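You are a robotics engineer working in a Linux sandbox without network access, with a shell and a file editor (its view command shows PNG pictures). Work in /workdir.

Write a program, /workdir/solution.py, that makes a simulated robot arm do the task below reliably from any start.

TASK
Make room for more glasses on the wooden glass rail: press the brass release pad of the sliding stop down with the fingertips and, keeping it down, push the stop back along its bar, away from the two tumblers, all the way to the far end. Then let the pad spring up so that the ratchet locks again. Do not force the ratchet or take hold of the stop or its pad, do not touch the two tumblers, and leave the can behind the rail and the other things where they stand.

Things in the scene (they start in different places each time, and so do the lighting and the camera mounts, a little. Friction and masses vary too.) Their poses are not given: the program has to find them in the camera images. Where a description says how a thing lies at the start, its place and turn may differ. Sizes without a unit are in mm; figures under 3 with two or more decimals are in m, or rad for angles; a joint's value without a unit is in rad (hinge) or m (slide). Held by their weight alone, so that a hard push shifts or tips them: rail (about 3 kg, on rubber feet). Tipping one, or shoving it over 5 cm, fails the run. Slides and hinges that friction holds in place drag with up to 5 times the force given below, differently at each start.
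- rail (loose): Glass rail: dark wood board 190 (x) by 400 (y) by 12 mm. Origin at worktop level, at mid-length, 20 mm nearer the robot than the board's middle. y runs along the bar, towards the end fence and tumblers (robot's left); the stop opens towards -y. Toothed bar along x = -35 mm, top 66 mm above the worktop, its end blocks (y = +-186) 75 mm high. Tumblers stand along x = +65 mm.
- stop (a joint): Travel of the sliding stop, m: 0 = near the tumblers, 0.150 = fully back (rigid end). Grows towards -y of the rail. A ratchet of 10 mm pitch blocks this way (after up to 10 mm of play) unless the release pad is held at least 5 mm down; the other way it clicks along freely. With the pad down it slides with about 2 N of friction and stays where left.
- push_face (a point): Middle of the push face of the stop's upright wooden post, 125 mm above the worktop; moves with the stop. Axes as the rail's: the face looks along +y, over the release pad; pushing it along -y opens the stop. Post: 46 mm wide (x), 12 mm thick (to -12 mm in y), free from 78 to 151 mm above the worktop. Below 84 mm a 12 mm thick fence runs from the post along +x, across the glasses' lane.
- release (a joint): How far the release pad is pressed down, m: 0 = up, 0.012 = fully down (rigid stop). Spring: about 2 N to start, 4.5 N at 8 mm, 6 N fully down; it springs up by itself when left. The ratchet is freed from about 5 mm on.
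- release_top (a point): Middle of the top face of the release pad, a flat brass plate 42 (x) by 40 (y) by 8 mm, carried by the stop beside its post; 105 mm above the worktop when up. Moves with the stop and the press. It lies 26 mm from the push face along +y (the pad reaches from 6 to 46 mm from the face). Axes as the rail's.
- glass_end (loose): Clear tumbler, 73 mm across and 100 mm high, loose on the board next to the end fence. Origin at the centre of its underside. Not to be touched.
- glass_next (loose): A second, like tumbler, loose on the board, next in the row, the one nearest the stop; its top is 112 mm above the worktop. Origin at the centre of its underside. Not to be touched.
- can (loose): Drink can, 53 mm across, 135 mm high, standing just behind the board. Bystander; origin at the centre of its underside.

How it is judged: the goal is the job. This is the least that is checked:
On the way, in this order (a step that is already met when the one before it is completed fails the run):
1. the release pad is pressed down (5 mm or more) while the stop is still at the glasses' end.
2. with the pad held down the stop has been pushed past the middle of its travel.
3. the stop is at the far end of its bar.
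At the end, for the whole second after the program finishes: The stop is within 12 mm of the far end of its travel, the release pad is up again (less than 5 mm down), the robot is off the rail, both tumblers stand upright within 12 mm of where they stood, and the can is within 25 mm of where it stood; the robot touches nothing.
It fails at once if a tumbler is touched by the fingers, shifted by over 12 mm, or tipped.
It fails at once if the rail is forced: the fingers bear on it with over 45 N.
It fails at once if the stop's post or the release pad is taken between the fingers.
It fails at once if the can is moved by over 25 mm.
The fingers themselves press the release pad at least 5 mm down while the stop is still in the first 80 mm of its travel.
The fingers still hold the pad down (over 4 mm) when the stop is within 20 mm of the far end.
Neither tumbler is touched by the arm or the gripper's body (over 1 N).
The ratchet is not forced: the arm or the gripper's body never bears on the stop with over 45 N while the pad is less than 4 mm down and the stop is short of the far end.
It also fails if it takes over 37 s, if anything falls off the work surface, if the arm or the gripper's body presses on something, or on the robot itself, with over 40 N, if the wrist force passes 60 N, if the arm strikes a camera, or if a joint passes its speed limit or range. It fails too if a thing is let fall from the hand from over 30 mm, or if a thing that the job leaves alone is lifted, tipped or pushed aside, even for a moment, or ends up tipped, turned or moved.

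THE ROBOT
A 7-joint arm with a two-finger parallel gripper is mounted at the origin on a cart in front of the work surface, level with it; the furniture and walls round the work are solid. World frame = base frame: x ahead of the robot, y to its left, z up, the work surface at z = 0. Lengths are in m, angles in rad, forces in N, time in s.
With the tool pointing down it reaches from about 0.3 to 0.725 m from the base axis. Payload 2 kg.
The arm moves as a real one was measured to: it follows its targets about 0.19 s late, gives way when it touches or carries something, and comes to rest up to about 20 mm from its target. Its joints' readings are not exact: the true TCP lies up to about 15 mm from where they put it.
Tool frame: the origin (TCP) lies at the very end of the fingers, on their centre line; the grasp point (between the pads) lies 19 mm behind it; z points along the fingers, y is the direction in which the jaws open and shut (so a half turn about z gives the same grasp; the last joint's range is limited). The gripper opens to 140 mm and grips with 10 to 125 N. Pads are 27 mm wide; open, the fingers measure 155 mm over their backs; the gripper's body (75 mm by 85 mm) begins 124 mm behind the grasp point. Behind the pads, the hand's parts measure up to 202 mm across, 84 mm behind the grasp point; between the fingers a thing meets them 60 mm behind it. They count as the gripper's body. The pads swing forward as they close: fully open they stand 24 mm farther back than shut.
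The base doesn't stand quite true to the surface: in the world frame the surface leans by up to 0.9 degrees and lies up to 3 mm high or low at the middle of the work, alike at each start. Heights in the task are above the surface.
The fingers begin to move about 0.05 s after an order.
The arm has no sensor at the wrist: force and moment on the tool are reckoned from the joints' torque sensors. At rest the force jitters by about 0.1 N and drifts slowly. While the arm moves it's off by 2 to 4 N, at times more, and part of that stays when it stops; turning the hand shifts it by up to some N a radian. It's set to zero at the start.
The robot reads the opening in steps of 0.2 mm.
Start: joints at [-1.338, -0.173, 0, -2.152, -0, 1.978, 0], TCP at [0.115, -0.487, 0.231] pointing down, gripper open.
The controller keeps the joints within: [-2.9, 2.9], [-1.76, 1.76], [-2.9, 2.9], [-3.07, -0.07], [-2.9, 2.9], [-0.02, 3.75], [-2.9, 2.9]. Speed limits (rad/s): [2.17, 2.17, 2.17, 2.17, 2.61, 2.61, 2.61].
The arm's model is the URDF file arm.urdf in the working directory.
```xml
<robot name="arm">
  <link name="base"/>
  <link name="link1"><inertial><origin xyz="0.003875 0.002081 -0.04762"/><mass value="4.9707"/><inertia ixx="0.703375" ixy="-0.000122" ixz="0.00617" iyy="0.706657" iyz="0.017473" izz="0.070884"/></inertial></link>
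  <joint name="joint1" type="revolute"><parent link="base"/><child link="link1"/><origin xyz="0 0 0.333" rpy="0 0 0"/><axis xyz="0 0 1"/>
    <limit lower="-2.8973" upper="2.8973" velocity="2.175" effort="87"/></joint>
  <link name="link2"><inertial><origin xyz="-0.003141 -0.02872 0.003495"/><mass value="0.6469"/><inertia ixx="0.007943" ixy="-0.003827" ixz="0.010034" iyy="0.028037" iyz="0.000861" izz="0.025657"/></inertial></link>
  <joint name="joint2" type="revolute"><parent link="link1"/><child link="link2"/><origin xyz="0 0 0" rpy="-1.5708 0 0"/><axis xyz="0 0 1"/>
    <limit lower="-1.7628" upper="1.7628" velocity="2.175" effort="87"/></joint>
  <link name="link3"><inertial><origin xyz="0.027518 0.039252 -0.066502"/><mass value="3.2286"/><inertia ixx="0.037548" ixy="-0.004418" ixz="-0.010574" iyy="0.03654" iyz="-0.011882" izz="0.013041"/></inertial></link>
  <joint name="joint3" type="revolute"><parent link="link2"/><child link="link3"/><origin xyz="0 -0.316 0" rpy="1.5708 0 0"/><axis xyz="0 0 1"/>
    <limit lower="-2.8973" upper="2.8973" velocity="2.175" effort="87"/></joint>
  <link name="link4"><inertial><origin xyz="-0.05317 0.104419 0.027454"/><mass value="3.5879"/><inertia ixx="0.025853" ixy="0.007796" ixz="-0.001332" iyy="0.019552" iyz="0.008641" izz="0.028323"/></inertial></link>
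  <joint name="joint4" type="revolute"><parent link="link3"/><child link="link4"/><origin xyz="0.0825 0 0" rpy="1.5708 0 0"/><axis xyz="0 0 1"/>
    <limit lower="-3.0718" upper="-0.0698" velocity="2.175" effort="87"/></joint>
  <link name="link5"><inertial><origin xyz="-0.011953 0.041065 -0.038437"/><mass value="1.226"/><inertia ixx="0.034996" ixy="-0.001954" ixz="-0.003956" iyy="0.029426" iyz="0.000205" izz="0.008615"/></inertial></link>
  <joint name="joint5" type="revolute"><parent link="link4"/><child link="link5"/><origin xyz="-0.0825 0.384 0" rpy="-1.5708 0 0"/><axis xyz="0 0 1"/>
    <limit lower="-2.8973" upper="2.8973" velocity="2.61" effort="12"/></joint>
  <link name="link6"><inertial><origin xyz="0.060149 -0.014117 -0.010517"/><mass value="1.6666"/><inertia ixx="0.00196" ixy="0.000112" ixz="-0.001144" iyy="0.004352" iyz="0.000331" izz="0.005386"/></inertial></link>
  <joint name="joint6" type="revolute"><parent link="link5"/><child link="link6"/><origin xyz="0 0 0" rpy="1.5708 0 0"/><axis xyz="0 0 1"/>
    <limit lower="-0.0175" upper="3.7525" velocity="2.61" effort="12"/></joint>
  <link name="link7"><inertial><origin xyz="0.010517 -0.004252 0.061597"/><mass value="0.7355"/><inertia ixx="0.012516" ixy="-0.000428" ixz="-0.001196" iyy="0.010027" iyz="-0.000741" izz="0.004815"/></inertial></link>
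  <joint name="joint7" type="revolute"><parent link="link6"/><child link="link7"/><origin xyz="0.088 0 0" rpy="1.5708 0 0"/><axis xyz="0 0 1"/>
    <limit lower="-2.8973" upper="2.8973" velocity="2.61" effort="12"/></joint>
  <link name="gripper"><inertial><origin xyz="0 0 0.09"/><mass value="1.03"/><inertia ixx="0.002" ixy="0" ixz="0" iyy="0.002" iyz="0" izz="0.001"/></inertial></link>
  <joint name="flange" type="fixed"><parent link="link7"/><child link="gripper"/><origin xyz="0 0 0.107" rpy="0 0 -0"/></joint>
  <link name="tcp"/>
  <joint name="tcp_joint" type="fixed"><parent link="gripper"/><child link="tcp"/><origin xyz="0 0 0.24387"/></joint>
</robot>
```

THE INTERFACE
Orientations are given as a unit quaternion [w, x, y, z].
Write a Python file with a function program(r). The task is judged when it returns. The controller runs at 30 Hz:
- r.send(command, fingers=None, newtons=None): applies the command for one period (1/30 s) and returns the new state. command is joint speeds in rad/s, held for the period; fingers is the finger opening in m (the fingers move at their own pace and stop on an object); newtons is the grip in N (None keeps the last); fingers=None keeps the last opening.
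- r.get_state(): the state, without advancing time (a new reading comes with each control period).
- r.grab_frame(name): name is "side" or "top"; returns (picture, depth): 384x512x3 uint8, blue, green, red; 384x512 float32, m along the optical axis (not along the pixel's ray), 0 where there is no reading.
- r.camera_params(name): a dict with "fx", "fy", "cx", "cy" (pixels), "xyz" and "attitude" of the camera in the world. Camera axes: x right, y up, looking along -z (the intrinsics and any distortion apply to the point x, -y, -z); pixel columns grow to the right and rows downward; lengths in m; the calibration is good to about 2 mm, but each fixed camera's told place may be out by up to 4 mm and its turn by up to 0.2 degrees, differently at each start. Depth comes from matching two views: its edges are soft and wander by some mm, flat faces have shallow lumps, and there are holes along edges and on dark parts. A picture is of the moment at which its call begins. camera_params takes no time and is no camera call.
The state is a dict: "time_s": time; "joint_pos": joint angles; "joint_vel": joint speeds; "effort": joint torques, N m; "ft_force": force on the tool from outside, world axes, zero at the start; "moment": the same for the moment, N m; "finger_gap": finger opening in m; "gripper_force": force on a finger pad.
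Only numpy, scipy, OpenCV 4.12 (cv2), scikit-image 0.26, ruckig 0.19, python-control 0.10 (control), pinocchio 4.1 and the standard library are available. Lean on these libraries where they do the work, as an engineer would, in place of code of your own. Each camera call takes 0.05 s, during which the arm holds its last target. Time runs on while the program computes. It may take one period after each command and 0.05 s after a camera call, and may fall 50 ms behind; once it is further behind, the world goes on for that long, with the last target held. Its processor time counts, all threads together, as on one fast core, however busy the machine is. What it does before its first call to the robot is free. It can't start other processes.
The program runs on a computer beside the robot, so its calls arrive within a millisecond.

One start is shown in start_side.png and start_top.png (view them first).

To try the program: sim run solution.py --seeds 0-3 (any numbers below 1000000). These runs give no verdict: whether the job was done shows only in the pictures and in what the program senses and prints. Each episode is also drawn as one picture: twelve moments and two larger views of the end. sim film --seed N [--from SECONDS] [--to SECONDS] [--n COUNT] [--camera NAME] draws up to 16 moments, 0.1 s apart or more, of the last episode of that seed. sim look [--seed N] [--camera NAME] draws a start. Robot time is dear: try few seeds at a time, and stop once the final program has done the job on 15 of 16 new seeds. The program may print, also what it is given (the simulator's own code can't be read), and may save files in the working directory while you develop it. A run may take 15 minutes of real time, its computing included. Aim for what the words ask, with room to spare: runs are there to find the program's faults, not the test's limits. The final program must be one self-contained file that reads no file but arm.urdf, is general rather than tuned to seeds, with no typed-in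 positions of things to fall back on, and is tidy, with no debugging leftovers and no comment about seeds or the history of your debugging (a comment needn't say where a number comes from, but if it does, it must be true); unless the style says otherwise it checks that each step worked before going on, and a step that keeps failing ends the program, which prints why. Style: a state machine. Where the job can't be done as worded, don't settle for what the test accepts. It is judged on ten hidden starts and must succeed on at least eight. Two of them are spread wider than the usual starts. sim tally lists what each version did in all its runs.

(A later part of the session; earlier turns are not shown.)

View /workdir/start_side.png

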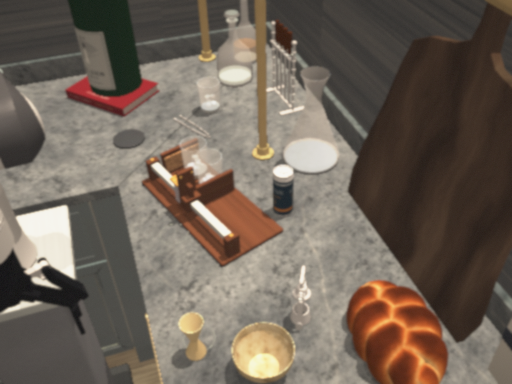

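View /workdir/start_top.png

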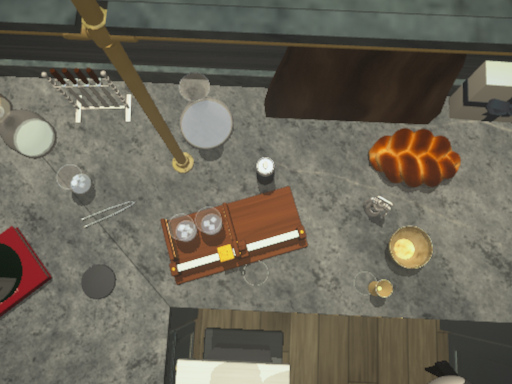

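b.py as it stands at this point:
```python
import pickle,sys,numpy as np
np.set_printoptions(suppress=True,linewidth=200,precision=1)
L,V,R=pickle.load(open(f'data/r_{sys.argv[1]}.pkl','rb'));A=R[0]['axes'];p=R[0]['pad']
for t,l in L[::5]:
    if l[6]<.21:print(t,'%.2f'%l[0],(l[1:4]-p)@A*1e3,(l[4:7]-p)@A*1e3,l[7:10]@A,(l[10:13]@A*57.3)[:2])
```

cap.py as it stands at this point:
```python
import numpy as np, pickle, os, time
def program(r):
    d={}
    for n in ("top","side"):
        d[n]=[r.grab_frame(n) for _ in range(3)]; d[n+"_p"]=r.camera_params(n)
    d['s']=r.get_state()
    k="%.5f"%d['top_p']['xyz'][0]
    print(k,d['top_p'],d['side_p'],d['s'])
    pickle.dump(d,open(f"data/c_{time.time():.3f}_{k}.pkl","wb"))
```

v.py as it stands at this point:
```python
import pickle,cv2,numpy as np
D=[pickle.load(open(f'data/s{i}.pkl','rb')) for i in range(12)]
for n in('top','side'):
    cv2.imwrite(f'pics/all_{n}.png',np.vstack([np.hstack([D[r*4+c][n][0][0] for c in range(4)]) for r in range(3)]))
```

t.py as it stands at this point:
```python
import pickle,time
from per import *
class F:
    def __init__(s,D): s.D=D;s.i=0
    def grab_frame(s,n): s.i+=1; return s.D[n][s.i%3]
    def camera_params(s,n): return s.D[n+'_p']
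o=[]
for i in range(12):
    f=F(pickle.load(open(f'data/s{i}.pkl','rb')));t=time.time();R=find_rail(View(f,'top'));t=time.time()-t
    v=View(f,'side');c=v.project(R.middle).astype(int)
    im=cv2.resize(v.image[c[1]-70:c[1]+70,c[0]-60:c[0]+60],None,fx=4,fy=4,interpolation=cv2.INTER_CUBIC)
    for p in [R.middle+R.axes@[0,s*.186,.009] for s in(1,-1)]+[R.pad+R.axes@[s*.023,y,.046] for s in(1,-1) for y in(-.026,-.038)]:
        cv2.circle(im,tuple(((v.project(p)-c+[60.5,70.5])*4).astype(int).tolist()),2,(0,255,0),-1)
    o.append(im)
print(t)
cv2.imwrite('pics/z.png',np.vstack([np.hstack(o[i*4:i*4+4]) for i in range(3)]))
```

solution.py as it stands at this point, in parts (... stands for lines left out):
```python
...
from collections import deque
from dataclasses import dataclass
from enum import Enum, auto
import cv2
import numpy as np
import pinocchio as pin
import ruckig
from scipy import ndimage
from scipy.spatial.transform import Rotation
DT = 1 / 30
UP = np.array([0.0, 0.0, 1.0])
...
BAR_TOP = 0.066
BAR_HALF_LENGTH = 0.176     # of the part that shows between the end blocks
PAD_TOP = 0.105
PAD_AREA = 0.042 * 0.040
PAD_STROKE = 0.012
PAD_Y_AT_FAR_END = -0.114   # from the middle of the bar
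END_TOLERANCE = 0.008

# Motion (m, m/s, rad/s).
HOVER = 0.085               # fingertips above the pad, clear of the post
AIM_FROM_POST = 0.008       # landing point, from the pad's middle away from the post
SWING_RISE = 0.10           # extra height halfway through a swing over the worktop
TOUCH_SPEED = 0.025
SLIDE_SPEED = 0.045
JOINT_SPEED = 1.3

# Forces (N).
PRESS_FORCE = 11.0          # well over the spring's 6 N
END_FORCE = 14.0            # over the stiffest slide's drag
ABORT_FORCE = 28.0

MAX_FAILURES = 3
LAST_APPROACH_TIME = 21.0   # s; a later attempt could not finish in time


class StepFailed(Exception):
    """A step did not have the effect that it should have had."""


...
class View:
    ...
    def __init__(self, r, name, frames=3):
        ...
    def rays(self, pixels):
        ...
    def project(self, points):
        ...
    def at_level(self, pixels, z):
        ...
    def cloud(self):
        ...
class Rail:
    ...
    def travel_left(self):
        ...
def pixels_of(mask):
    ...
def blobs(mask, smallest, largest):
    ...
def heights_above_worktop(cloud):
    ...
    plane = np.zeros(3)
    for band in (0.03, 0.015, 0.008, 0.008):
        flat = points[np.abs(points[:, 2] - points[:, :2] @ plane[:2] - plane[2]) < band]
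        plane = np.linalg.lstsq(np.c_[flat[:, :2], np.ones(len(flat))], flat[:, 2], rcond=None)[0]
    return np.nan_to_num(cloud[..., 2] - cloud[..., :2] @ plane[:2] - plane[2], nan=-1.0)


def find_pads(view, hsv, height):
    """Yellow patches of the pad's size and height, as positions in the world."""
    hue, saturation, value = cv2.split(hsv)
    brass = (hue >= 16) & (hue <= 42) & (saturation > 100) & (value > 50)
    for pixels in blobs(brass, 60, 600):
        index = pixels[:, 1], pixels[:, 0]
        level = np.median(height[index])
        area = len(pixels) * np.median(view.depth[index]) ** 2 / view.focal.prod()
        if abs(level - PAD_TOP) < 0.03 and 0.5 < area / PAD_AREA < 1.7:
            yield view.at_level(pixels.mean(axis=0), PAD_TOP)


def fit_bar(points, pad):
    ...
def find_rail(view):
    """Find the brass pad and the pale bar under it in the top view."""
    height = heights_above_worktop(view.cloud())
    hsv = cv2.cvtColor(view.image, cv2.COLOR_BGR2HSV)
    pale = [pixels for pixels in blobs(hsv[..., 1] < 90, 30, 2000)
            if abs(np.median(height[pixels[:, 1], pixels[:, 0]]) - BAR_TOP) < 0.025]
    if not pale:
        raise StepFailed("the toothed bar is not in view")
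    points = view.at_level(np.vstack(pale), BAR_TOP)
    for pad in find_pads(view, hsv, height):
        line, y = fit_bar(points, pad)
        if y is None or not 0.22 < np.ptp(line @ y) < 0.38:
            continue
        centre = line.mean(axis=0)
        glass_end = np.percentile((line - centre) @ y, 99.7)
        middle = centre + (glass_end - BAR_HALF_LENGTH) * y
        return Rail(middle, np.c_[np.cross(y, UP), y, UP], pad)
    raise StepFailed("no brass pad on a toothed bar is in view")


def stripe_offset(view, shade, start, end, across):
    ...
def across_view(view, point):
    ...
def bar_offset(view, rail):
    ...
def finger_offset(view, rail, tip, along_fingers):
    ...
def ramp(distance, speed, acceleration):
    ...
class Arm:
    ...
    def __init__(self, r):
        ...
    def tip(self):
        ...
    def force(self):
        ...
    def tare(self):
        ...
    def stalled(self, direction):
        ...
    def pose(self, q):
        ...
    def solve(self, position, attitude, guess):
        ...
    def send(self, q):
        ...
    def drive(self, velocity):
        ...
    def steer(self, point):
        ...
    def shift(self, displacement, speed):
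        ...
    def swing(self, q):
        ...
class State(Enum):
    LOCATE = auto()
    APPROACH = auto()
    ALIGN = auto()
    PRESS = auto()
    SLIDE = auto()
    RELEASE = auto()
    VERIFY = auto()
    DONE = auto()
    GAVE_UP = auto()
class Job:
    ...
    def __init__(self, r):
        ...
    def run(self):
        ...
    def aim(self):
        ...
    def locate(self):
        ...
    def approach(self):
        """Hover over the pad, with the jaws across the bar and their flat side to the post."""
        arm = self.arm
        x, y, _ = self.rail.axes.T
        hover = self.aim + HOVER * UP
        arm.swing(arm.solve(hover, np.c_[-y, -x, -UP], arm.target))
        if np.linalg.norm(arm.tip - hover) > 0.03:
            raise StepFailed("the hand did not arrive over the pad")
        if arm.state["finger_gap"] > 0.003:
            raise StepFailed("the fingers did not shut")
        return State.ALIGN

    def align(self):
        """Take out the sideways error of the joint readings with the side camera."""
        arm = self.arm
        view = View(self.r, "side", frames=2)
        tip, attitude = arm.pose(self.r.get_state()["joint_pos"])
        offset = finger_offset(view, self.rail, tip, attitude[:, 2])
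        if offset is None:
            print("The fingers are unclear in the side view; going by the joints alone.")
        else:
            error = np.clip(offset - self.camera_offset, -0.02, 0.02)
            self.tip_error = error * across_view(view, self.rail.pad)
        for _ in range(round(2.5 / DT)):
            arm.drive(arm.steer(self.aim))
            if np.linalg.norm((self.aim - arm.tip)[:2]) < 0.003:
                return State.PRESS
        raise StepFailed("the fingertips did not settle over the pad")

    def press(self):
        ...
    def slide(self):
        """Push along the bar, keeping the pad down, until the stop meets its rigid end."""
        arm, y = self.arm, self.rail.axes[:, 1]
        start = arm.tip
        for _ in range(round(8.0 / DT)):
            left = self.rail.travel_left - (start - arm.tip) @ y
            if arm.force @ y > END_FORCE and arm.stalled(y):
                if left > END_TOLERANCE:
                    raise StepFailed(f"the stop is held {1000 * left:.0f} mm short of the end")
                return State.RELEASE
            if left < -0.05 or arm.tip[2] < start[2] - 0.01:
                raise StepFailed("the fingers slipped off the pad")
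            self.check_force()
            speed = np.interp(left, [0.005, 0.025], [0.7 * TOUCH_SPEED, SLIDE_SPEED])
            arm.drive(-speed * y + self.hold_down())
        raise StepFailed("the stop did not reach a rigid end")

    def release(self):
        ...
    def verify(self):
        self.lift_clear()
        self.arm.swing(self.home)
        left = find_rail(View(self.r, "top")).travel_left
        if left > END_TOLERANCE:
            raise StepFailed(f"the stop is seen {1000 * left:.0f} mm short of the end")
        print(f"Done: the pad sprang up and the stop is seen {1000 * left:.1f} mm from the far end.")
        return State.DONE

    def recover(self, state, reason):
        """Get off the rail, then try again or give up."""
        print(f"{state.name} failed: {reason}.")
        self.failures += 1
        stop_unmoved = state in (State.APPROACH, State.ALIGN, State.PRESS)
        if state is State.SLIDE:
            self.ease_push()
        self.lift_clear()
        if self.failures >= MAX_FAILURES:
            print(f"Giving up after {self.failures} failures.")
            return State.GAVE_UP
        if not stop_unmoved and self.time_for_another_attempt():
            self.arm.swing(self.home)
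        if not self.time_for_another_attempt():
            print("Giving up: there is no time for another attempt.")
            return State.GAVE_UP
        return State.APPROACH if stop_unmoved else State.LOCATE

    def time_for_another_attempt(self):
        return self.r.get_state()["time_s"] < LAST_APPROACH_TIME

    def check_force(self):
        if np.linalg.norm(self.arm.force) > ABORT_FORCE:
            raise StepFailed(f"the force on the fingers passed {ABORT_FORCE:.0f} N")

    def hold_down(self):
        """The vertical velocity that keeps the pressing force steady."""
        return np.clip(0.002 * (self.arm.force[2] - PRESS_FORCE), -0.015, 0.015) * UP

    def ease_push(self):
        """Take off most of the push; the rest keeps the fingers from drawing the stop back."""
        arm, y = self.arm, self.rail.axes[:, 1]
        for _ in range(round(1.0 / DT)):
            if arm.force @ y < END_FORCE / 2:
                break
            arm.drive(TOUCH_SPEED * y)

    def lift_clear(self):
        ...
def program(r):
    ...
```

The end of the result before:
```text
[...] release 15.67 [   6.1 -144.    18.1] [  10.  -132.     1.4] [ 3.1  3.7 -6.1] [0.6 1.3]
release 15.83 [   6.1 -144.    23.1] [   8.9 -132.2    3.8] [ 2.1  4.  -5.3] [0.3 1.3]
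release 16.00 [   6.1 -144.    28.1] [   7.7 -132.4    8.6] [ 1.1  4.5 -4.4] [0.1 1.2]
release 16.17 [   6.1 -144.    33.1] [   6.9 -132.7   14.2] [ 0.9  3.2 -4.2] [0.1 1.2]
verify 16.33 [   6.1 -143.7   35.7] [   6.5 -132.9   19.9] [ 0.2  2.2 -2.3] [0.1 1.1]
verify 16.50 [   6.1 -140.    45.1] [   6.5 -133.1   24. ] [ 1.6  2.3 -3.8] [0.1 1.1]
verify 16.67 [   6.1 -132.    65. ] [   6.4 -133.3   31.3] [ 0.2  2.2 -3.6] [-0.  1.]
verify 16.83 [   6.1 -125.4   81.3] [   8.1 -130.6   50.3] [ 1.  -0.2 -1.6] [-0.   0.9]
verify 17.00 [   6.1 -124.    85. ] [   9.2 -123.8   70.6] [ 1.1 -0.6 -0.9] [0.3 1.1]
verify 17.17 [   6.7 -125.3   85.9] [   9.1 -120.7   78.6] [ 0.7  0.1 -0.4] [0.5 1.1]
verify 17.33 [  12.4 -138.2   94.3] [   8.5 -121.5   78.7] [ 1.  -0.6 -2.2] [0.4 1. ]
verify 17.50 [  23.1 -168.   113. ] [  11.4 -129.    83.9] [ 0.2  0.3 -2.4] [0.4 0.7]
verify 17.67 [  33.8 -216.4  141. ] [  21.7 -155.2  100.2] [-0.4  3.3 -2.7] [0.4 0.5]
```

```bash
cd /workdir; python b.py 0.33831 | grep -E "slide|release"; sim film --seed 1 --from 6 --to 17 --n 12 --camera side
```

View /workdir/pics/film_17_1.png

```text
slide 6.17 [  4.9   8.1 -27.9] [ 2.6  8.7 -9.7] [-5.3 -0.8 14.3] [-0.4 -0.2]
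slide 6.33 [  4.9   0.6 -26.6] [ 2.7  8.5 -9.7] [-4.7  0.3 15.1] [-0.4 -0.2]
slide 6.50 [  4.9  -6.9 -25.2] [ 2.7  8.3 -9.7] [-5.8  2.6 14.9] [-0.5 -0.2]
slide 6.67 [  4.9 -14.4 -24.1] [ 2.7  7.6 -9.7] [-6.4  4.8 13.7] [-0.5 -0. ]
slide 6.83 [  4.9 -21.9 -23.5] [ 2.8  2.9 -9.6] [-4.6  6.2 12.2] [-0.5  0. ]
slide 7.00 [  4.9 -29.4 -23.1] [ 2.8 -4.4 -9.6] [-6.3  6.1 12.4] [-0.5  0. ]
slide 7.17 [  4.9 -36.9 -22.6] [  2.8 -12.3  -9.6] [-6.6  6.2 12.1] [-0.5  0. ]
slide 7.33 [  4.9 -44.4 -22.2] [  2.7 -20.   -9.5] [-6.9  6.2 11.5] [-0.5  0. ]
slide 7.50 [  4.9 -51.9 -22. ] [  2.7 -27.7  -9.5] [-6.7  7.  11.7] [-0.6  0. ]
slide 7.67 [  4.9 -59.4 -21.8] [  2.6 -35.3  -9.5] [-6.9  6.4 11.5] [-0.6  0. ]
slide 7.83 [  4.9 -66.9 -21.7] [  2.5 -42.9  -9.4] [-6.8  6.9 11.9] [-0.6  0. ]
slide 8.00 [  4.9 -74.4 -21.4] [  2.5 -50.5  -9.4] [-6.   5.6 12.3] [-0.6  0. ]
slide 8.17 [  4.9 -81.9 -20.9] [  2.4 -58.1  -9.4] [-7.1  6.5 12.8] [-0.6  0.1]
slide 8.33 [  4.9 -89.4 -20.6] [  2.4 -65.7  -9.3] [-7.4  6.2 11.6] [-0.6  0.1]
slide 8.50 [  4.9 -96.9 -20.3] [  2.3 -73.4  -9.3] [-5.8  6.  11.8] [-0.6  0.1]
slide 8.67 [   4.9 -104.4  -20. ] [  2.3 -81.   -9.2] [-6.8  5.7 12.3] [-0.6  0.1]
slide 8.83 [   4.9 -111.9  -19.7] [  2.2 -88.6  -9.2] [-6.3  5.8 12.3] [-0.6  0.1]
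slide 9.00 [   4.9 -119.2  -19.2] [  2.1 -96.2  -9.2] [-6.6  6.9 11.7] [-0.6  0.1]
slide 9.17 [   4.9 -124.9  -18.9] [   2.1 -103.6   -9.1] [-7.6  5.8 12.3] [-0.6  0.1]
slide 9.33 [   4.9 -128.9  -18.6] [   2.1 -109.9   -9.1] [-7.3  6.  11.8] [-0.6  0.1]
slide 9.50 [   4.9 -131.9  -18.2] [   2.  -114.4   -9.1] [-8.   5.3 12.4] [-0.6  0.1]
slide 9.67 [   4.9 -134.9  -17.6] [   2.  -117.3   -9. ] [-8.1  6.4 13. ] [-0.6  0.2]
slide 9.83 [   4.9 -137.8  -17. ] [   2.  -117.3   -9. ] [-7.4  8.7 12.8] [-0.6  0.2]
slide 10.00 [   4.9 -140.7  -16.6] [   2.  -117.5   -9. ] [-7.6  9.1 11.1] [-0.6  0.4]
slide 10.17 [   4.9 -143.6  -16.6] [   2.  -117.6   -8.9] [-7.2 10.4 10.5] [-0.6  0.6]
slide 10.33 [   4.9 -146.5  -16.8] [   2.  -118.5   -8.9] [-5.5 10.9  9.2] [-0.6  0.8]
slide 10.50 [   4.9 -149.4  -17.7] [   2.8 -122.2   -8.8] [-3.3  8.8  6.3] [-0.5  0.8]
slide 10.67 [   4.9 -152.4  -19.7] [   4.3 -130.8   -8.5] [-1.2  6.5  4.4] [-0.2  0.8]
slide 10.83 [   4.9 -155.3  -21.8] [   4.9 -135.2   -8.8] [-1.7  7.1  6.1] [-0.1  0.8]
slide 11.00 [   4.9 -158.2  -23.1] [   4.9 -135.2   -8.8] [-1.8  7.8  7.5] [-0.1  0.8]
slide 11.17 [   4.9 -161.1  -24.2] [   4.9 -135.4   -8.9] [-1.8  8.9  8.2] [-0.1  0.8]
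slide 11.33 [   4.9 -164.   -24.9] [   5.2 -136.8   -8.9] [-2.5 10.   9.7] [-0.   0.8]
slide 11.50 [   4.9 -166.9  -25.4] [   5.6 -139.4   -8.9] [-3.2  9.8  9.4] [0.  0.8]
slide 11.67 [   4.9 -169.9  -26.1] [   6.1 -142.4   -9. ] [-3.1 11.8  8.6] [0.1 0.8]
slide 11.83 [   4.9 -172.8  -26.5] [   6.1 -142.4   -9. ] [-2.3 12.4 11.1] [0.1 0.9]
slide 12.00 [   4.9 -175.7  -26.4] [   6.1 -142.4   -9. ] [-2.6 14.  12.2] [0.1 1. ]
release 12.17 [   4.9 -172.9  -26.3] [   6.1 -142.3   -9. ] [-2.9 15.3 12.3] [0.2 1.1]
release 12.33 [   4.9 -168.8  -26.3] [   6.2 -142.3   -8.9] [-3.1 15.  12.4] [0.2 1.1]
release 12.50 [   4.9 -164.6  -26.3] [   6.1 -142.2   -9. ] [-3.1 13.  12.4] [0.2 1.1]
release 12.67 [   4.9 -160.4  -26.3] [   6.2 -142.1   -9. ] [-3.3 11.  12.2] [0.2 1.1]
release 12.83 [   4.9 -156.3  -26.3] [   6.2 -142.    -9. ] [-3.5  9.1 12.6] [0.2 1.1]
release 13.00 [   4.9 -152.1  -26.3] [   6.2 -141.9   -9. ] [-3.7  6.6 12.8] [0.2 1.1]
release 13.17 [   4.9 -152.1  -21.3] [   6.2 -141.8   -9. ] [-3.6  4.7 12.6] [0.2 1.1]
release 13.33 [   4.9 -152.1  -16.3] [   6.2 -141.8   -8.9] [-3.7  4.6 11.9] [0.2 1.1]
release 13.50 [   4.9 -152.1  -11.3] [   6.2 -141.8   -8.8] [-3.5  4.3  9.2] [0.2 1.1]
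release 13.67 [   4.9 -152.1   -6.3] [   6.3 -141.8   -8.7] [-3.2  4.5  6.3] [0.2 1.1]
release 13.83 [   4.9 -152.1   -1.3] [   6.3 -141.8   -8.6] [-1.7  4.6  2.7] [0.2 1.1]
release 14.00 [   4.9 -152.1    3.7] [   6.2 -141.7   -7.5] [-1.4  4.6  1. ] [0.2 1.1]
release 14.17 [   4.9 -152.1    8.7] [   6.1 -141.7   -2.3] [-1.3  3.5  2.2] [0.4 1.1]
release 14.33 [   4.9 -152.1   13.7] [   6.3 -142.2    2. ] [-1.6  3.4 -1.9] [0.5 1. ]
release 14.50 [   4.9 -152.1   18.7] [   6.2 -142.2    2.3] [-0.6  3.7 -3.8] [0.4 1. ]
release 14.67 [   4.9 -152.1   23.7] [   5.9 -142.3    5.2] [-0.4  3.2 -3.1] [0.2 1. ]
release 14.83 [   4.9 -152.1   28.7] [   6.4 -142.5   10.7] [-1.8  1.4 -4. ] [0.2 0.9]
release 15.00 [   4.9 -152.1   33.7] [   6.8 -142.8   16.7] [-1.2  2.2 -3.1] [0.3 0.9]
picture: /workdir/pics/part_0_1.png
```

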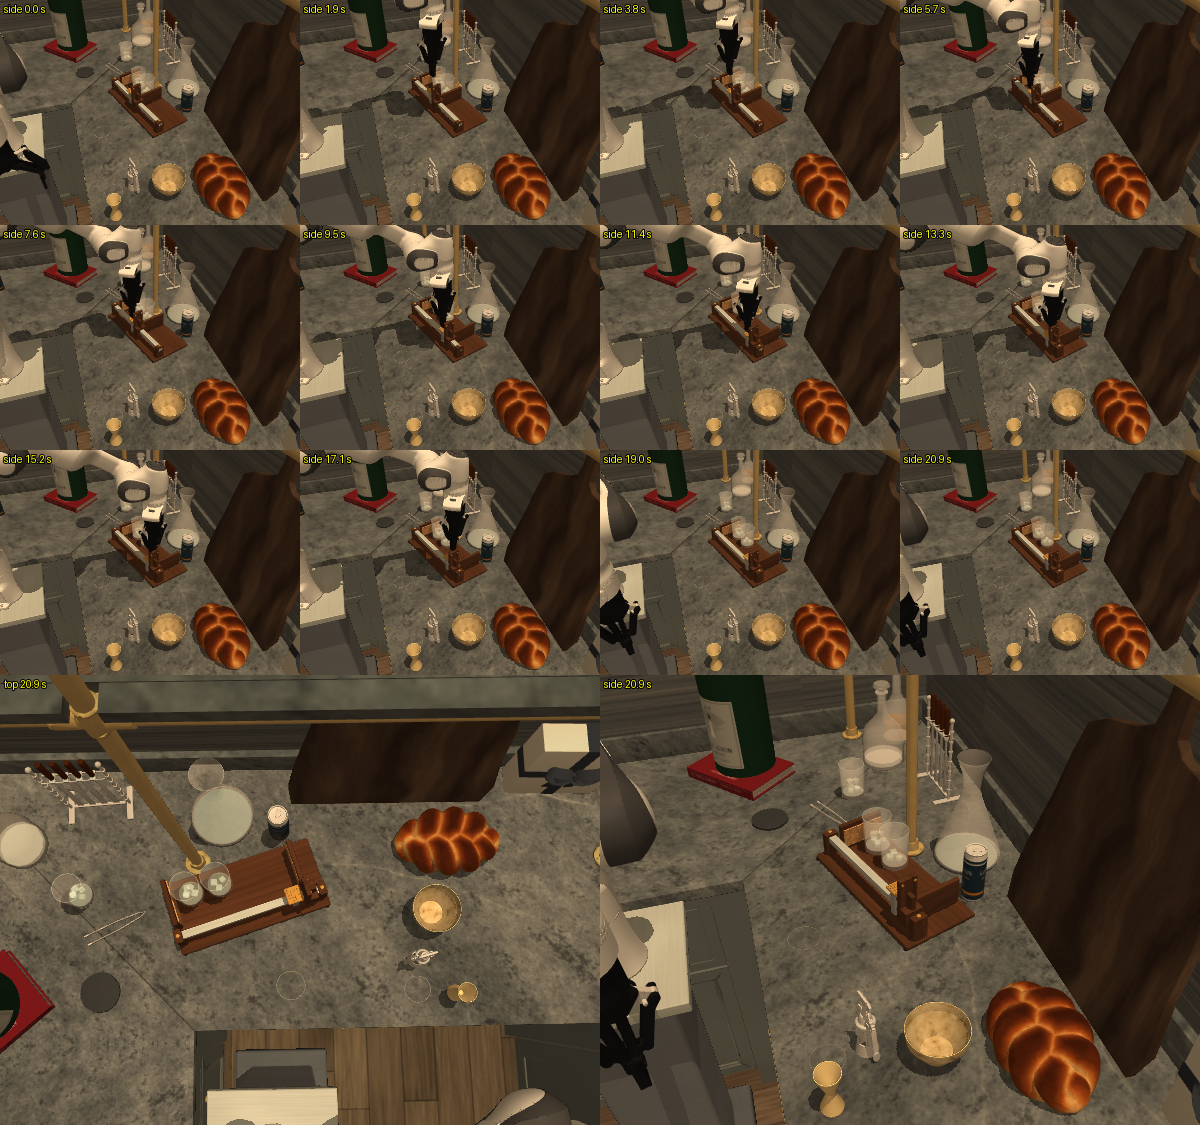

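```bash
cd /workdir; python - <<'E'
s=open('solution.py').read()
def rep(a,b):
    global s
    assert s.count(a)==1,a
    s=s.replace(a,b)
rep("-0.114 ","-0.112 ")
rep("AIM_FROM_POST = 0.008","AIM_FROM_POST = 0.006")
rep("TOUCH_SPEED = 0.025\n","MIN_PRELOAD = 0.016         # least depth of the goal below the fingertips while sliding\nTOUCH_SPEED = 0.025\n")
rep('''        return np.clip(0.002 * (self.arm.force[2] - PRESS_FORCE), -0.015, 0.015) * UP
''','''        arm = self.arm
        spare_preload = arm.tip[2] - arm.goal[2] - MIN_PRELOAD
        speed = min(0.002 * (arm.force[2] - PRESS_FORCE), 2.0 * spare_preload)
        return np.clip(speed, -0.015, 0.015) * UP
''')
rep('''        """Take off most of the push; the rest keeps the fingers from drawing the stop back."""
        arm, y = self.arm, self.rail.axes[:, 1]
        for _ in range(round(1.0 / DT)):
            if arm.force @ y < END_FORCE / 2:
                break
            arm.drive(TOUCH_SPEED * y)
''','''        """Bring the goal back over the fingertips, which unloads the post without pulling on it."""
        arm, y = self.arm, self.rail.axes[:, 1]
        arm.shift(max((arm.tip - arm.goal) @ y, 0.0) * y, 0.06)
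''')
rep('''        arm, y = self.arm, self.rail.axes[:, 1]
        start = arm.tip
''','''        arm = self.arm
        x, y, _ = self.rail.axes.T
        start = arm.tip
''')
rep("            arm.drive(-speed * y + self.hold_down())","""            drift = (arm.tip - start) @ x
            back_to_line = -2.0 * (drift - np.clip(drift, -0.003, 0.003)) * x
            arm.drive(-speed * y + back_to_line + self.hold_down())""")
rep("round(8.0 / DT)","round(10.0 / DT)")
open('solution.py','w').write(s)
E
cat solution.py dbg.py > d.py; sim run d.py --seeds 2-6; python b.py 0.33831 | grep -E "slide|release|verify" | tail -42
```

```text
seed 2: ran (18.05 s)
  peaks (forces smoothed over 0.04 s; joint_speed as a share of its limit): {'wrist_N': 24.21, 'joint_speed': 0.5}
  printed:
    Pad at [0.444 0.004 0.105], 123 mm to go.
    Done: the pad sprang up and the stop is seen -0.5 mm from the far end.
    cam -2.2 tiperr [-2.   0.2 -0. ] railshift [ 0.1  0.  -0. ] turn 0.03 tip start [ 2.6  6.7 -9.6] end [ 1.9  3.6 -9.1] zrange 0.7 Fz 13.2 17.6 drag 6.2
    0.33831
seed 3: ran (19.15 s)
  peaks (forces smoothed over 0.04 s; joint_speed as a share of its limit): {'wrist_N': 19.83, 'joint_speed': 0.53}
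  printed:
    Pad at [ 0.549 -0.099  0.105], 144 mm to go.
    Done: the pad sprang up and the stop is seen -0.6 mm from the far end.
    cam 2.0 tiperr [-3.6  0.9 -0. ] railshift [ 0.   0.1 -0. ] turn 0.03 tip start [ 3.7  4.9 -7.4] end [ 1.3  2.1 -5.8] zrange 1.7 Fz 8.8 14.0 drag 7.2
    0.35382
seed 4: ran (18.38 s)
  peaks (forces smoothed over 0.04 s; joint_speed as a share of its limit): {'wrist_N': 21.96, 'joint_speed': 0.5}
  printed:
    Pad at [ 0.476 -0.006  0.105], 123 mm to go.
    Done: the pad sprang up and the stop is seen 0.9 mm from the far end.
    cam 4.3 tiperr [-10.4   1.6  -0. ] railshift [ 0.  0. -0.] turn 0.02 tip start [10.8  7.6 -9. ] end [10.1  3.9 -8.6] zrange 0.6 Fz 11.5 16.9 drag 11.2
    0.35578
seed 5: ran (19.38 s)
  peaks (forces smoothed over 0.04 s; joint_speed as a share of its limit): {'wrist_N': 18.37, 'joint_speed': 0.51}
  printed:
    Pad at [0.524 0.013 0.105], 146 mm to go.
    Done: the pad sprang up and the stop is seen 0.1 mm from the far end.
    cam -0.2 tiperr [-6.9  1.2 -0. ] railshift [ 0.  0. -0.] turn -0.01 tip start [ 7.2  5.9 -8.6] end [ 6.1  3.3 -7.6] zrange 1.1 Fz 7.9 14.9 drag 7.8
    0.32936
seed 6: ran (17.92 s)
  peaks (forces smoothed over 0.04 s; joint_speed as a share of its limit): {'wrist_N': 24.28, 'joint_speed': 0.51}
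  printed:
    Pad at [0.435 0.045 0.105], 107 mm to go.
    Done: the pad sprang up and the stop is seen -0.8 mm from the far end.
    cam 2.8 tiperr [-4.2  0.5 -0. ] railshift [-0.1  0.   0. ] turn 0.01 tip start [  4.9   6.2 -10. ] end [ 4.2  3.1 -9.3] zrange 0.8 Fz 11.1 19.7 drag 11.0
    0.33802
seed 2 drawn, picture: /workdir/pics/film_22_2.png
seed 3 drawn, picture: /workdir/pics/film_22_3.png
seed 4 drawn, picture: /workdir/pics/film_22_4.png
seed 5 drawn, picture: /workdir/pics/film_22_5.png
seed 6 drawn, picture: /workdir/pics/film_22_6.png
5 run
slide 8.00 [  4.9 -76.4 -25.6] [  2.5 -52.3  -9.5] [-6.7  5.6 14.9] [-0.5  0.1]
slide 8.17 [  4.9 -83.9 -25.6] [  2.4 -59.9  -9.5] [-7.8  6.5 15.5] [-0.6  0.1]
slide 8.33 [  4.9 -91.4 -25.5] [  2.4 -67.5  -9.4] [-8.2  6.3 14.7] [-0.6  0.1]
slide 8.50 [  4.9 -98.9 -25.5] [  2.3 -75.2  -9.4] [-6.6  6.  15. ] [-0.6  0.1]
slide 8.67 [   4.9 -106.4  -25.5] [  2.2 -82.8  -9.4] [-7.6  5.7 15.6] [-0.6  0.1]
slide 8.83 [   4.9 -113.9  -25.4] [  2.2 -90.4  -9.3] [-7.2  5.9 15.8] [-0.5  0.1]
slide 9.00 [   4.9 -120.9  -25.4] [  2.1 -98.1  -9.3] [-7.5  6.9 15.4] [-0.6  0.1]
slide 9.17 [   4.9 -126.2  -25.4] [   2.  -105.3   -9.3] [-8.5  5.7 16.3] [-0.5  0.1]
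slide 9.33 [   4.9 -129.9  -25.3] [   2.  -111.2   -9.2] [-8.2  6.  15.9] [-0.5  0.2]
slide 9.50 [   4.9 -132.8  -25.3] [   1.9 -115.3   -9.2] [-8.9  5.3 16.7] [-0.5  0.2]
slide 9.67 [   4.9 -135.7  -25.3] [   1.9 -118.3   -9.2] [-9.3  5.8 17.5] [-0.5  0.2]
slide 9.83 [   4.9 -138.7  -25.3] [   1.9 -119.2   -9.2] [-8.7  8.6 17.1] [-0.5  0.2]
slide 10.00 [   4.9 -141.6  -25.2] [   1.9 -119.4   -9.2] [-8.9  8.9 16.2] [-0.5  0.3]
slide 10.17 [   4.9 -144.5  -25.2] [   1.9 -119.5   -9.1] [-8.5 10.2 15.8] [-0.5  0.5]
slide 10.33 [   4.9 -147.4  -25.2] [   1.9 -119.6   -9.1] [-8.4 11.  15.5] [-0.5  0.7]
slide 10.50 [   4.9 -150.3  -25.2] [   1.9 -119.8   -9.1] [-8.9 11.8 15.5] [-0.5  0.9]
slide 10.67 [   4.9 -153.2  -25.2] [   1.9 -119.9   -9.1] [-8.9 13.  15.9] [-0.5  1.2]
release 10.83 [   4.9 -153.8  -25.1] [   1.9 -120.    -9.1] [-8.4 14.6 16.3] [-0.5  1.4]
release 11.00 [   4.9 -146.2  -25.1] [   1.9 -120.    -9.1] [-8.3 13.6 15.8] [-0.5  1.4]
release 11.17 [   4.9 -136.2  -25.1] [   1.9 -119.7   -9.1] [-7.8 11.5 16.1] [-0.5  1.4]
release 11.33 [   4.9 -126.2  -25.1] [   1.8 -119.2   -9.1] [-8.   6.5 17.1] [-0.5  1.4]
release 11.50 [   4.9 -120.1  -25.1] [   1.7 -118.8   -9.1] [-8.5  1.3 17.1] [-0.5  1.2]
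release 11.67 [   4.9 -120.   -22.1] [   1.7 -118.7   -9.1] [-8.8  0.5 15.5] [-0.5  0.9]
release 11.83 [   4.9 -120.   -17.1] [   1.7 -118.7   -9. ] [-7.3  0.3 14. ] [-0.5  0.8]
release 12.00 [   4.9 -120.   -12.1] [   1.7 -118.8   -8.9] [-6.5  0.3 11.4] [-0.5  0.8]
release 12.17 [   4.9 -120.    -7.1] [   1.6 -118.7   -8.8] [-4.9  0.3  7.7] [-0.5  0.8]
release 12.33 [   4.9 -120.    -2.1] [   1.6 -118.7   -8.6] [-3.5  0.4  4.6] [-0.5  0.8]
release 12.50 [   4.9 -120.     2.9] [   1.5 -118.7   -6.8] [-3.4 -0.1  3.4] [-0.4  0.8]
release 12.67 [   4.9 -120.     7.9] [   1.4 -118.7   -3.1] [-4.2 -1.1  2.2] [-0.3  0.8]
release 12.83 [   4.9 -120.    12.9] [   1.3 -118.7    0.6] [-3.8 -0.5  1.1] [-0.1  0.8]
release 13.00 [   4.9 -120.    17.9] [   5.1 -118.7    4.4] [-1.1 -0.2 -1.6] [0.3 0.8]
release 13.17 [   4.9 -120.    22.9] [   7.2 -118.6    8.1] [-1.  -0.5 -1.3] [0.4 0.8]
release 13.33 [   4.9 -120.    27.9] [   7.6 -118.5   12.8] [-1.3 -0.2 -1.5] [0.4 0.8]
verify 13.50 [   4.9 -119.8   30.4] [   7.7 -118.5   18. ] [-1.6 -1.  -1.7] [0.5 0.8]
verify 13.67 [   4.9 -116.3   40. ] [   7.7 -118.3   21.9] [ 0.3  1.  -2.4] [0.5 0.9]
verify 13.83 [   4.9 -108.7   61. ] [   7.  -115.7   28.6] [ 0.2 -0.7 -3.6] [0.3 0.9]
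verify 14.00 [   4.9 -101.9   79.5] [   7.5 -108.4   46.5] [-1.1 -0.3 -2.9] [0.1 0.9]
verify 14.17 [   4.9 -100.    84.9] [   8.7 -100.5   68. ] [ 0.1  0.3 -0.9] [0.4 0.9]
verify 14.33 [   5.1 -100.5   85.4] [  8.8 -97.4  78.4] [-0.9  1.  -1.1] [0.7 1. ]
verify 14.50 [   8.2 -110.4   92.6] [  8.1 -97.7  78.9] [-0.3  0.  -1.3] [0.7 0.9]
verify 14.67 [  14.6 -136.8  111.3] [   9.  -102.5   83. ] [-0.7  2.1 -1.8] [0.5 0.7]
verify 14.83 [  19.4 -181.   140.6] [  14.5 -124.4   99.2] [-2.3  2.9 -2.6] [0.6 0.5]
```

```bash
cd /workdir; python - <<'E'
s=open('solution.py').read()
def rep(a,b):
    global s
    assert s.count(a)==1,a
    s=s.replace(a,b)
rep("ABORT_FORCE = 28.0","JAM_FORCE = 19.0            # most that a stop held short of the end is pushed with\nABORT_FORCE = 33.0")
rep("LAST_APPROACH_TIME = 21.0   # s; a later attempt could not finish in time","TIME_LIMIT = 37.0           # s\nATTEMPT_TIME = 17.0         # s for one attempt, without the stop's travel")
rep('''            if arm.force @ y > END_FORCE and arm.stalled(y):
                if left > END_TOLERANCE:
                    raise StepFailed(f"the stop is held {1000 * left:.0f} mm short of the end")
                return State.RELEASE
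''','''            if arm.stalled(y):
                if arm.force @ y > END_FORCE and left < END_TOLERANCE:
                    return State.RELEASE
                if arm.force @ y > JAM_FORCE:
                    raise StepFailed(f"the stop is held {1000 * left:.0f} mm short of the end")
''')
a=s.index("        if not stop_unmoved and self.time_for");b=s.index("    def check_force")
s=s[:a]+'''        if state in (State.APPROACH, State.ALIGN, State.PRESS):
            return State.APPROACH
        self.arm.swing(self.home)
        return State.LOCATE

'''+s[b:]
rep("        stop_unmoved = state in (State.APPROACH, State.ALIGN, State.PRESS)\n","")
rep('''        x, y, _ = self.rail.axes.T
        hover =''','''        if arm.state["time_s"] + ATTEMPT_TIME + self.rail.travel_left / SLIDE_SPEED > TIME_LIMIT:
            print("Giving up: there is no time for another attempt.")
            return State.GAVE_UP
        x, y, _ = self.rail.axes.T
        hover =''')
rep('''print(f"Done: the pad sprang up and the stop is seen {1000 * left:.1f} mm from the far end.")''','''print(f"Done: the pad is up and the stop is seen {1000 * abs(left):.1f} mm from the end.")''')
open('solution.py','w').write(s)
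d=open('dbg.py').read()
open('f1.py','w').write(s+d.replace('#INJECT','j.aim_along=-0.024'))
open('f2.py','w').write(s+d.replace('#INJECT','j.aim_along=0.038'))
E
cat > t2.py <<'E'
import pickle
from solution import *
class F:
    def __init__(s,D,g): s.D=D;s.i=0;s.g=np.array(g)
    def grab_frame(s,n): s.i+=1; a,d=s.D[n][s.i%3];return np.clip(a*s.g,0,255).astype('u1'),d
    def camera_params(s,n): return s.D[n+'_p']
    def get_state(s): return s.D['s']
DD=[pickle.load(open(f'data/s{i}.pkl','rb')) for i in range(12)]
for g in ([.5]*3,[1.35]*3,[.85,1,1.12],[1.15,1,.87],[.93,1.1,.95],[1.05,.92,1.05]):
    o=[]
    for D in DD:
        R0=find_rail(View(F(D,1),'top'))
        try: R=find_rail(View(F(D,g),'top'));o.append('%.1f/%.1f'%(1e3*np.linalg.norm(R.pad-R0.pad),1e3*(R.travel_left-R0.travel_left)))
        except StepFailed: o.append('FAIL')
    print(g,*o)
print([bar_offset(View(F(D,1),'side'),find_rail(View(F(D,1),'top'))) for D in DD])
a=Arm(F(D,1))
for x in(.33,.5,.66):
  for y in(-.25,.2):
    for t in np.radians([-45,45]):
        X=np.array([np.cos(t),np.sin(t),0]);Y=np.cross(UP,X)
        try:a.solve(np.array([x,y,.19]),np.c_[-Y,-X,-UP],a.target)
        except StepFailed as e: print(e,t)
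E
python t2.py; sim run f1.py --seeds 7; sim run f2.py --seeds 8
```

```text
[0.5, 0.5, 0.5] 0.1/0.1 0.4/0.2 0.1/0.1 0.4/1.2 0.1/-0.1 0.1/0.0 0.1/0.1 0.1/0.0 0.0/-0.0 0.2/0.0 0.2/0.2 0.1/-0.1
[1.35, 1.35, 1.35] 0.2/-0.2 0.0/0.0 0.1/0.0 0.1/0.0 0.1/-0.0 0.0/-0.0 0.0/0.0 0.0/-0.0 0.1/-0.1 0.1/0.0 0.2/0.1 0.1/-0.1
[0.85, 1, 1.12] 0.5/3.7 FAIL 0.5/3.8 0.8/3.9 0.2/0.3 0.9/-0.1 0.2/0.6 0.2/0.7 0.8/0.2 0.3/2.0 0.2/3.2 0.5/3.6
[1.15, 1, 0.87] 0.3/-0.6 0.8/-1.2 0.3/-0.9 0.6/-0.9 0.1/0.0 0.4/-0.7 FAIL 0.2/-0.1 0.2/-0.4 0.4/0.2 FAIL 0.5/-1.2
[0.93, 1.1, 0.95] FAIL FAIL FAIL FAIL FAIL FAIL FAIL FAIL 0.2/-0.2 FAIL FAIL FAIL
[1.05, 0.92, 1.05] 0.4/0.2 0.8/0.3 0.8/0.8 0.7/-0.1 0.3/0.3 0.2/0.1 0.4/0.3 0.2/0.1 0.1/0.7 0.2/0.2 0.7/-0.5 0.4/-0.1
[np.float64(-0.00399999999999996), np.float64(0.0035000000000000443), np.float64(-0.0022499999999999604), np.float64(0.0020000000000000434), np.float64(0.004250000000000046), np.float64(-0.0002499999999999586), np.float64(0.002750000000000044), np.float64(-0.003999999999999959), np.float64(0.00025000000000004186), np.float64(-0.008999999999999965), np.float64(-0.0022499999999999604), np.float64(0.005500000000000048)]
[0.33 0.2  0.19] is out of reach -0.7853981633974483
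seed 7: ran (23.55 s)
  peaks (forces smoothed over 0.04 s; joint_speed as a share of its limit): {'wrist_N': 22.04, 'joint_speed': 0.51}
  printed:
    Pad at [0.477 0.102 0.105], 134 mm to go.
    PRESS failed: the fingers came down on the post.
    Done: the pad is up and the stop is seen 1.3 mm from the end.
    cam -3.7 tiperr [-4.9  0.7 -0. ] railshift [-0.  0. -0.] turn -0.03 tip start [ 5.7 -8.5 -9.8] end [  6.8 -17.   -9.2] zrange 0.8 Fz 11.5 15.5 drag 6.0
    0.35583
seed 7 drawn, picture: /workdir/pics/film_23_7.png
1 run
seed 8: ran (24.32 s)
  peaks (forces smoothed over 0.04 s; joint_speed as a share of its limit): {'wrist_N': 20.48, 'joint_speed': 0.59}
  printed:
    Pad at [0.449 0.053 0.105], 112 mm to go.
    PRESS failed: the fingers missed the pad.
    Done: the pad is up and the stop is seen 1.1 mm from the end.
    cam 0.3 tiperr [-2.7  0.3 -0. ] railshift [-0.1  0.  -0. ] turn -0.04 tip start [  3.3  21.9 -10. ] end [ 1.7 19.8 -8.8] zrange 1.3 Fz 9.4 15.8 drag 11.7
    0.32835
seed 8 drawn, picture: /workdir/pics/film_24_8.png
1 run
```

```bash
cd /workdir; python - <<'E'
s=open('solution.py').read()
def rep(a,b):
    global s
    assert s.count(a)==1,a
    s=s.replace(a,b)
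rep("    hsv = cv2.cvtColor(view.image, cv2.COLOR_BGR2HSV)\n","    hsv = balanced_hsv(view.image, np.abs(height) < 0.006)\n")
rep("def find_pads",'''def balanced_hsv(image, worktop):
    """HSV colours with the light's tint and strength taken out by way of the grey worktop."""
    grey = np.median(image[::4, ::4][worktop[::4, ::4]], axis=0)
    return cv2.cvtColor(cv2.transform(image, np.diag(110 / grey)), cv2.COLOR_BGR2HSV)


def find_pads''')
open('solution.py','w').write(s)
E
cat >> t2.py <<'E'
for D in DD:
    v=View(F(D,1),'top');R=find_rail(v);h=balanced_hsv(v.image,abs(heights_above_worktop(v.cloud()))<.006)
    print(*[h[tuple(v.project(p).astype(int)[::-1])] for p in(R.pad,R.middle+R.axes@[0,.12,0],R.middle+R.axes@[.06,-.12,0])],round(R.travel_left*1e3,1))
import glob
for f in glob.glob('data/r_*'):
    v=View.__new__(View);v.__dict__=pickle.load(open(f,'rb'))[1][-1];print(round(find_rail(v).travel_left*1e3,1),end=' ')
E
python t2.py
```

```text
[0.5, 0.5, 0.5] 0.1/0.1 0.0/-0.0 0.1/0.2 0.2/0.6 0.1/-0.1 0.0/-0.0 0.1/0.0 0.0/0.0 0.1/-0.0 0.0/0.0 0.2/0.2 0.1/-0.1
[1.35, 1.35, 1.35] 0.2/-0.2 0.0/-0.0 0.3/-0.3 0.0/-0.0 0.0/0.0 0.0/-0.0 0.1/0.1 0.0/0.0 0.0/0.0 0.1/-0.0 0.2/-0.1 0.3/-0.3
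[0.85, 1, 1.12] 0.1/-0.1 0.1/0.1 0.0/0.3 0.0/-0.0 0.0/0.0 0.0/-0.0 0.1/0.1 0.0/-0.0 0.0/0.0 0.0/0.0 0.1/0.1 0.2/-0.2
[1.15, 1, 0.87] 0.0/0.0 0.0/-0.0 0.0/-0.0 0.2/-0.1 0.0/0.0 0.1/0.1 0.1/-0.1 0.0/0.0 0.1/-0.1 0.1/-0.1 0.0/0.0 0.0/0.0
[0.93, 1.1, 0.95] 0.2/-0.1 0.0/-0.0 0.0/-0.0 0.0/-0.0 0.1/-0.1 0.0/-0.0 0.1/0.1 0.1/-0.1 0.1/0.0 0.0/-0.0 0.3/0.2 0.1/-0.1
[1.05, 0.92, 1.05] 0.1/0.0 0.1/0.1 0.2/-0.1 0.2/-0.1 0.0/0.0 0.0/-0.0 0.0/-0.0 0.1/0.0 0.0/0.0 0.1/-0.1 0.2/-0.0 0.1/-0.1
[np.float64(-0.00399999999999996), np.float64(0.0035000000000000443), np.float64(-0.0022499999999999604), np.float64(0.0022500000000000436), np.float64(0.004250000000000046), np.float64(-0.0002499999999999586), np.float64(0.002750000000000044), np.float64(-0.0037499999999999617), np.float64(0.0005000000000000421), np.float64(-0.008999999999999965), np.float64(-0.00174999999999996), np.float64(0.005500000000000048)]
[0.33 0.2  0.19] is out of reach -0.7853981633974483
[ 23 190 239] [131   8 249] [ 12 156 108] 114.0
[ 20 201 222] [ 39  12 218] [ 11 157 101] 135.9
[ 27 189 229] [120  13 241] [ 11 165 119] 122.4
[ 20 193 217] [120   3 244] [ 10 156 132] 143.2
[ 29 186 188] [112  46 237] [ 11 167 125] 123.3
[ 33 183 210] [111  56 248] [ 12 167 110] 145.3
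[ 28 167 197] [111  39 240] [ 11 152 126] 107.2
[ 29 178 214] [110  32 255] [ 11 173 136] 134.2
[ 29 186 191] [111  59 253] [ 10 171 118] 111.7
[ 27 187 213] [111  34 243] [ 10 171 125] 118.1
[ 25 189 224] [116  15 239] [  9 138 107] 127.4
[ 22 199 229] [ 10   3 231] [ 12 162 126] 141.6
-1.2 -0.7 -1.4 0.9 -1.2 -1.5 -1.6 -0.2 0.3
```

```bash
cd /workdir; python - <<'E'
s=open('solution.py').read()
s=s.replace("    pale = [pixels for pixels in blobs(hsv[..., 1] < 90, 30, 2000)","    white_or_bluish = (hsv[..., 1] < 90) | ((hsv[..., 0] > 90) & (hsv[..., 0] < 130))\n    pale = [pixels for pixels in blobs(white_or_bluish, 30, 2000)")
open('solution.py','w').write(s)
E
python t2.py | grep -c FAIL; sim run solution.py --seeds 100-107
```

```text
0
seed 100: ran (2.35 s)
  peaks (forces smoothed over 0.04 s; joint_speed as a share of its limit): {'wrist_N': 0.31, 'joint_speed': 0.0}
  printed:
    LOCATE failed: no brass pad on a toothed bar is in view.
    LOCATE failed: the toothed bar is not in view.
    LOCATE failed: no brass pad on a toothed bar is in view.
    Giving up after 3 failures.
seed 101: ran (18.38 s)
  peaks (forces smoothed over 0.04 s; joint_speed as a share of its limit): {'wrist_N': 21.16, 'joint_speed': 0.54}
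  printed:
    Pad at [0.425 0.062 0.105], 137 mm to go.
    Done: the pad is up and the stop is seen 1.1 mm from the end.
seed 102: ran (17.95 s)
  peaks (forces smoothed over 0.04 s; joint_speed as a share of its limit): {'wrist_N': 19.48, 'joint_speed': 0.51}
  printed:
    Pad at [ 0.511 -0.025  0.105], 120 mm to go.
    Done: the pad is up and the stop is seen 1.1 mm from the end.
seed 103: ran (18.25 s)
  peaks (forces smoothed over 0.04 s; joint_speed as a share of its limit): {'wrist_N': 19.62, 'joint_speed': 0.6}
  printed:
    Pad at [ 0.503 -0.07   0.105], 114 mm to go.
    Done: the pad is up and the stop is seen 0.1 mm from the end.
seed 104: ran (19.02 s)
  peaks (forces smoothed over 0.04 s; joint_speed as a share of its limit): {'wrist_N': 18.96, 'joint_speed': 0.51}
  printed:
    Pad at [0.522 0.052 0.105], 131 mm to go.
    Done: the pad is up and the stop is seen 0.5 mm from the end.
seed 105: ran (17.52 s)
  peaks (forces smoothed over 0.04 s; joint_speed as a share of its limit): {'wrist_N': 20.83, 'joint_speed': 0.52}
  printed:
    Pad at [0.464 0.003 0.105], 132 mm to go.
    Done: the pad is up and the stop is seen 0.3 mm from the end.
seed 106: ran (18.78 s)
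  peaks (forces smoothed over 0.04 s; joint_speed as a share of its limit): {'wrist_N': 20.2, 'joint_speed': 0.51}
  printed:
    Pad at [ 0.498 -0.066  0.105], 110 mm to go.
    Done: the pad is up and the stop is seen 0.3 mm from the end.
seed 107: ran (18.75 s)
  peaks (forces smoothed over 0.04 s; joint_speed as a share of its limit): {'wrist_N': 20.57, 'joint_speed': 0.58}
  printed:
    Pad at [ 0.49  -0.031  0.105], 127 mm to go.
    Done: the pad is up and the stop is seen 0.7 mm from the end.
seed 100 drawn, picture: /workdir/pics/film_32_100.png
seed 101 drawn, picture: /workdir/pics/film_32_101.png
seed 102 drawn, picture: /workdir/pics/film_32_102.png
seed 103 drawn, picture: /workdir/pics/film_32_103.png
seed 104 drawn, picture: /workdir/pics/film_32_104.png
seed 105 drawn, picture: /workdir/pics/film_32_105.png
seed 106 drawn, picture: /workdir/pics/film_32_106.png
seed 107 drawn, picture: /workdir/pics/film_32_107.png
8 run
```

```bash
cd /workdir; sed -i '/print(k/d' cap.py; sim run cap.py --seeds 100 >/dev/null; mv data/c_* data/s12.pkl; cat > t3.py <<'E'
exec(open('t2.py').read().split('DD=')[0])
D=pickle.load(open('data/s12.pkl','rb'));v=View(F(D,1),'top');H=heights_above_worktop(v.cloud());h=balanced_hsv(v.image,abs(H)<.006)
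for p in blobs(h[...,1]<90,30,2000):print(len(p),p.mean(0),np.percentile(H[p[:,1],p[:,0]],[10,50,90]))
print(list(find_pads(v,h,H)))
z=cv2.applyColorMap(np.clip((H+.01)/.18*255,0,255).astype('u1'),cv2.COLORMAP_TURBO);z[v.depth==0]=0
cv2.imwrite('pics/z.png',cv2.resize(np.hstack([a[130:310,130:350] for a in(v.image,z,cv2.cvtColor(h[...,1],8))]),None,fx=3,fy=3,interpolation=0))
E
python t3.py
```

View /workdir/pics/z.png

```text
244 [387.02868852 199.71721311] [0.00462833 0.00681299 0.01051649]
87 [231.35632184 244.81609195] [0.01850423 0.03764203 0.06278828]
34 [223.         270.17647059] [0.02552647 0.10480932 0.1241652 ]
382 [251.37696335 275.59947644] [0.02706323 0.05882975 0.06831749]
1270 [ 10.6984252  311.60787402] [0.05887011 0.10746032 0.15622752]
[array([0.42548111, 0.07333346, 0.105     ]), array([ 0.34080276, -0.40426913,  0.105     ])]
```

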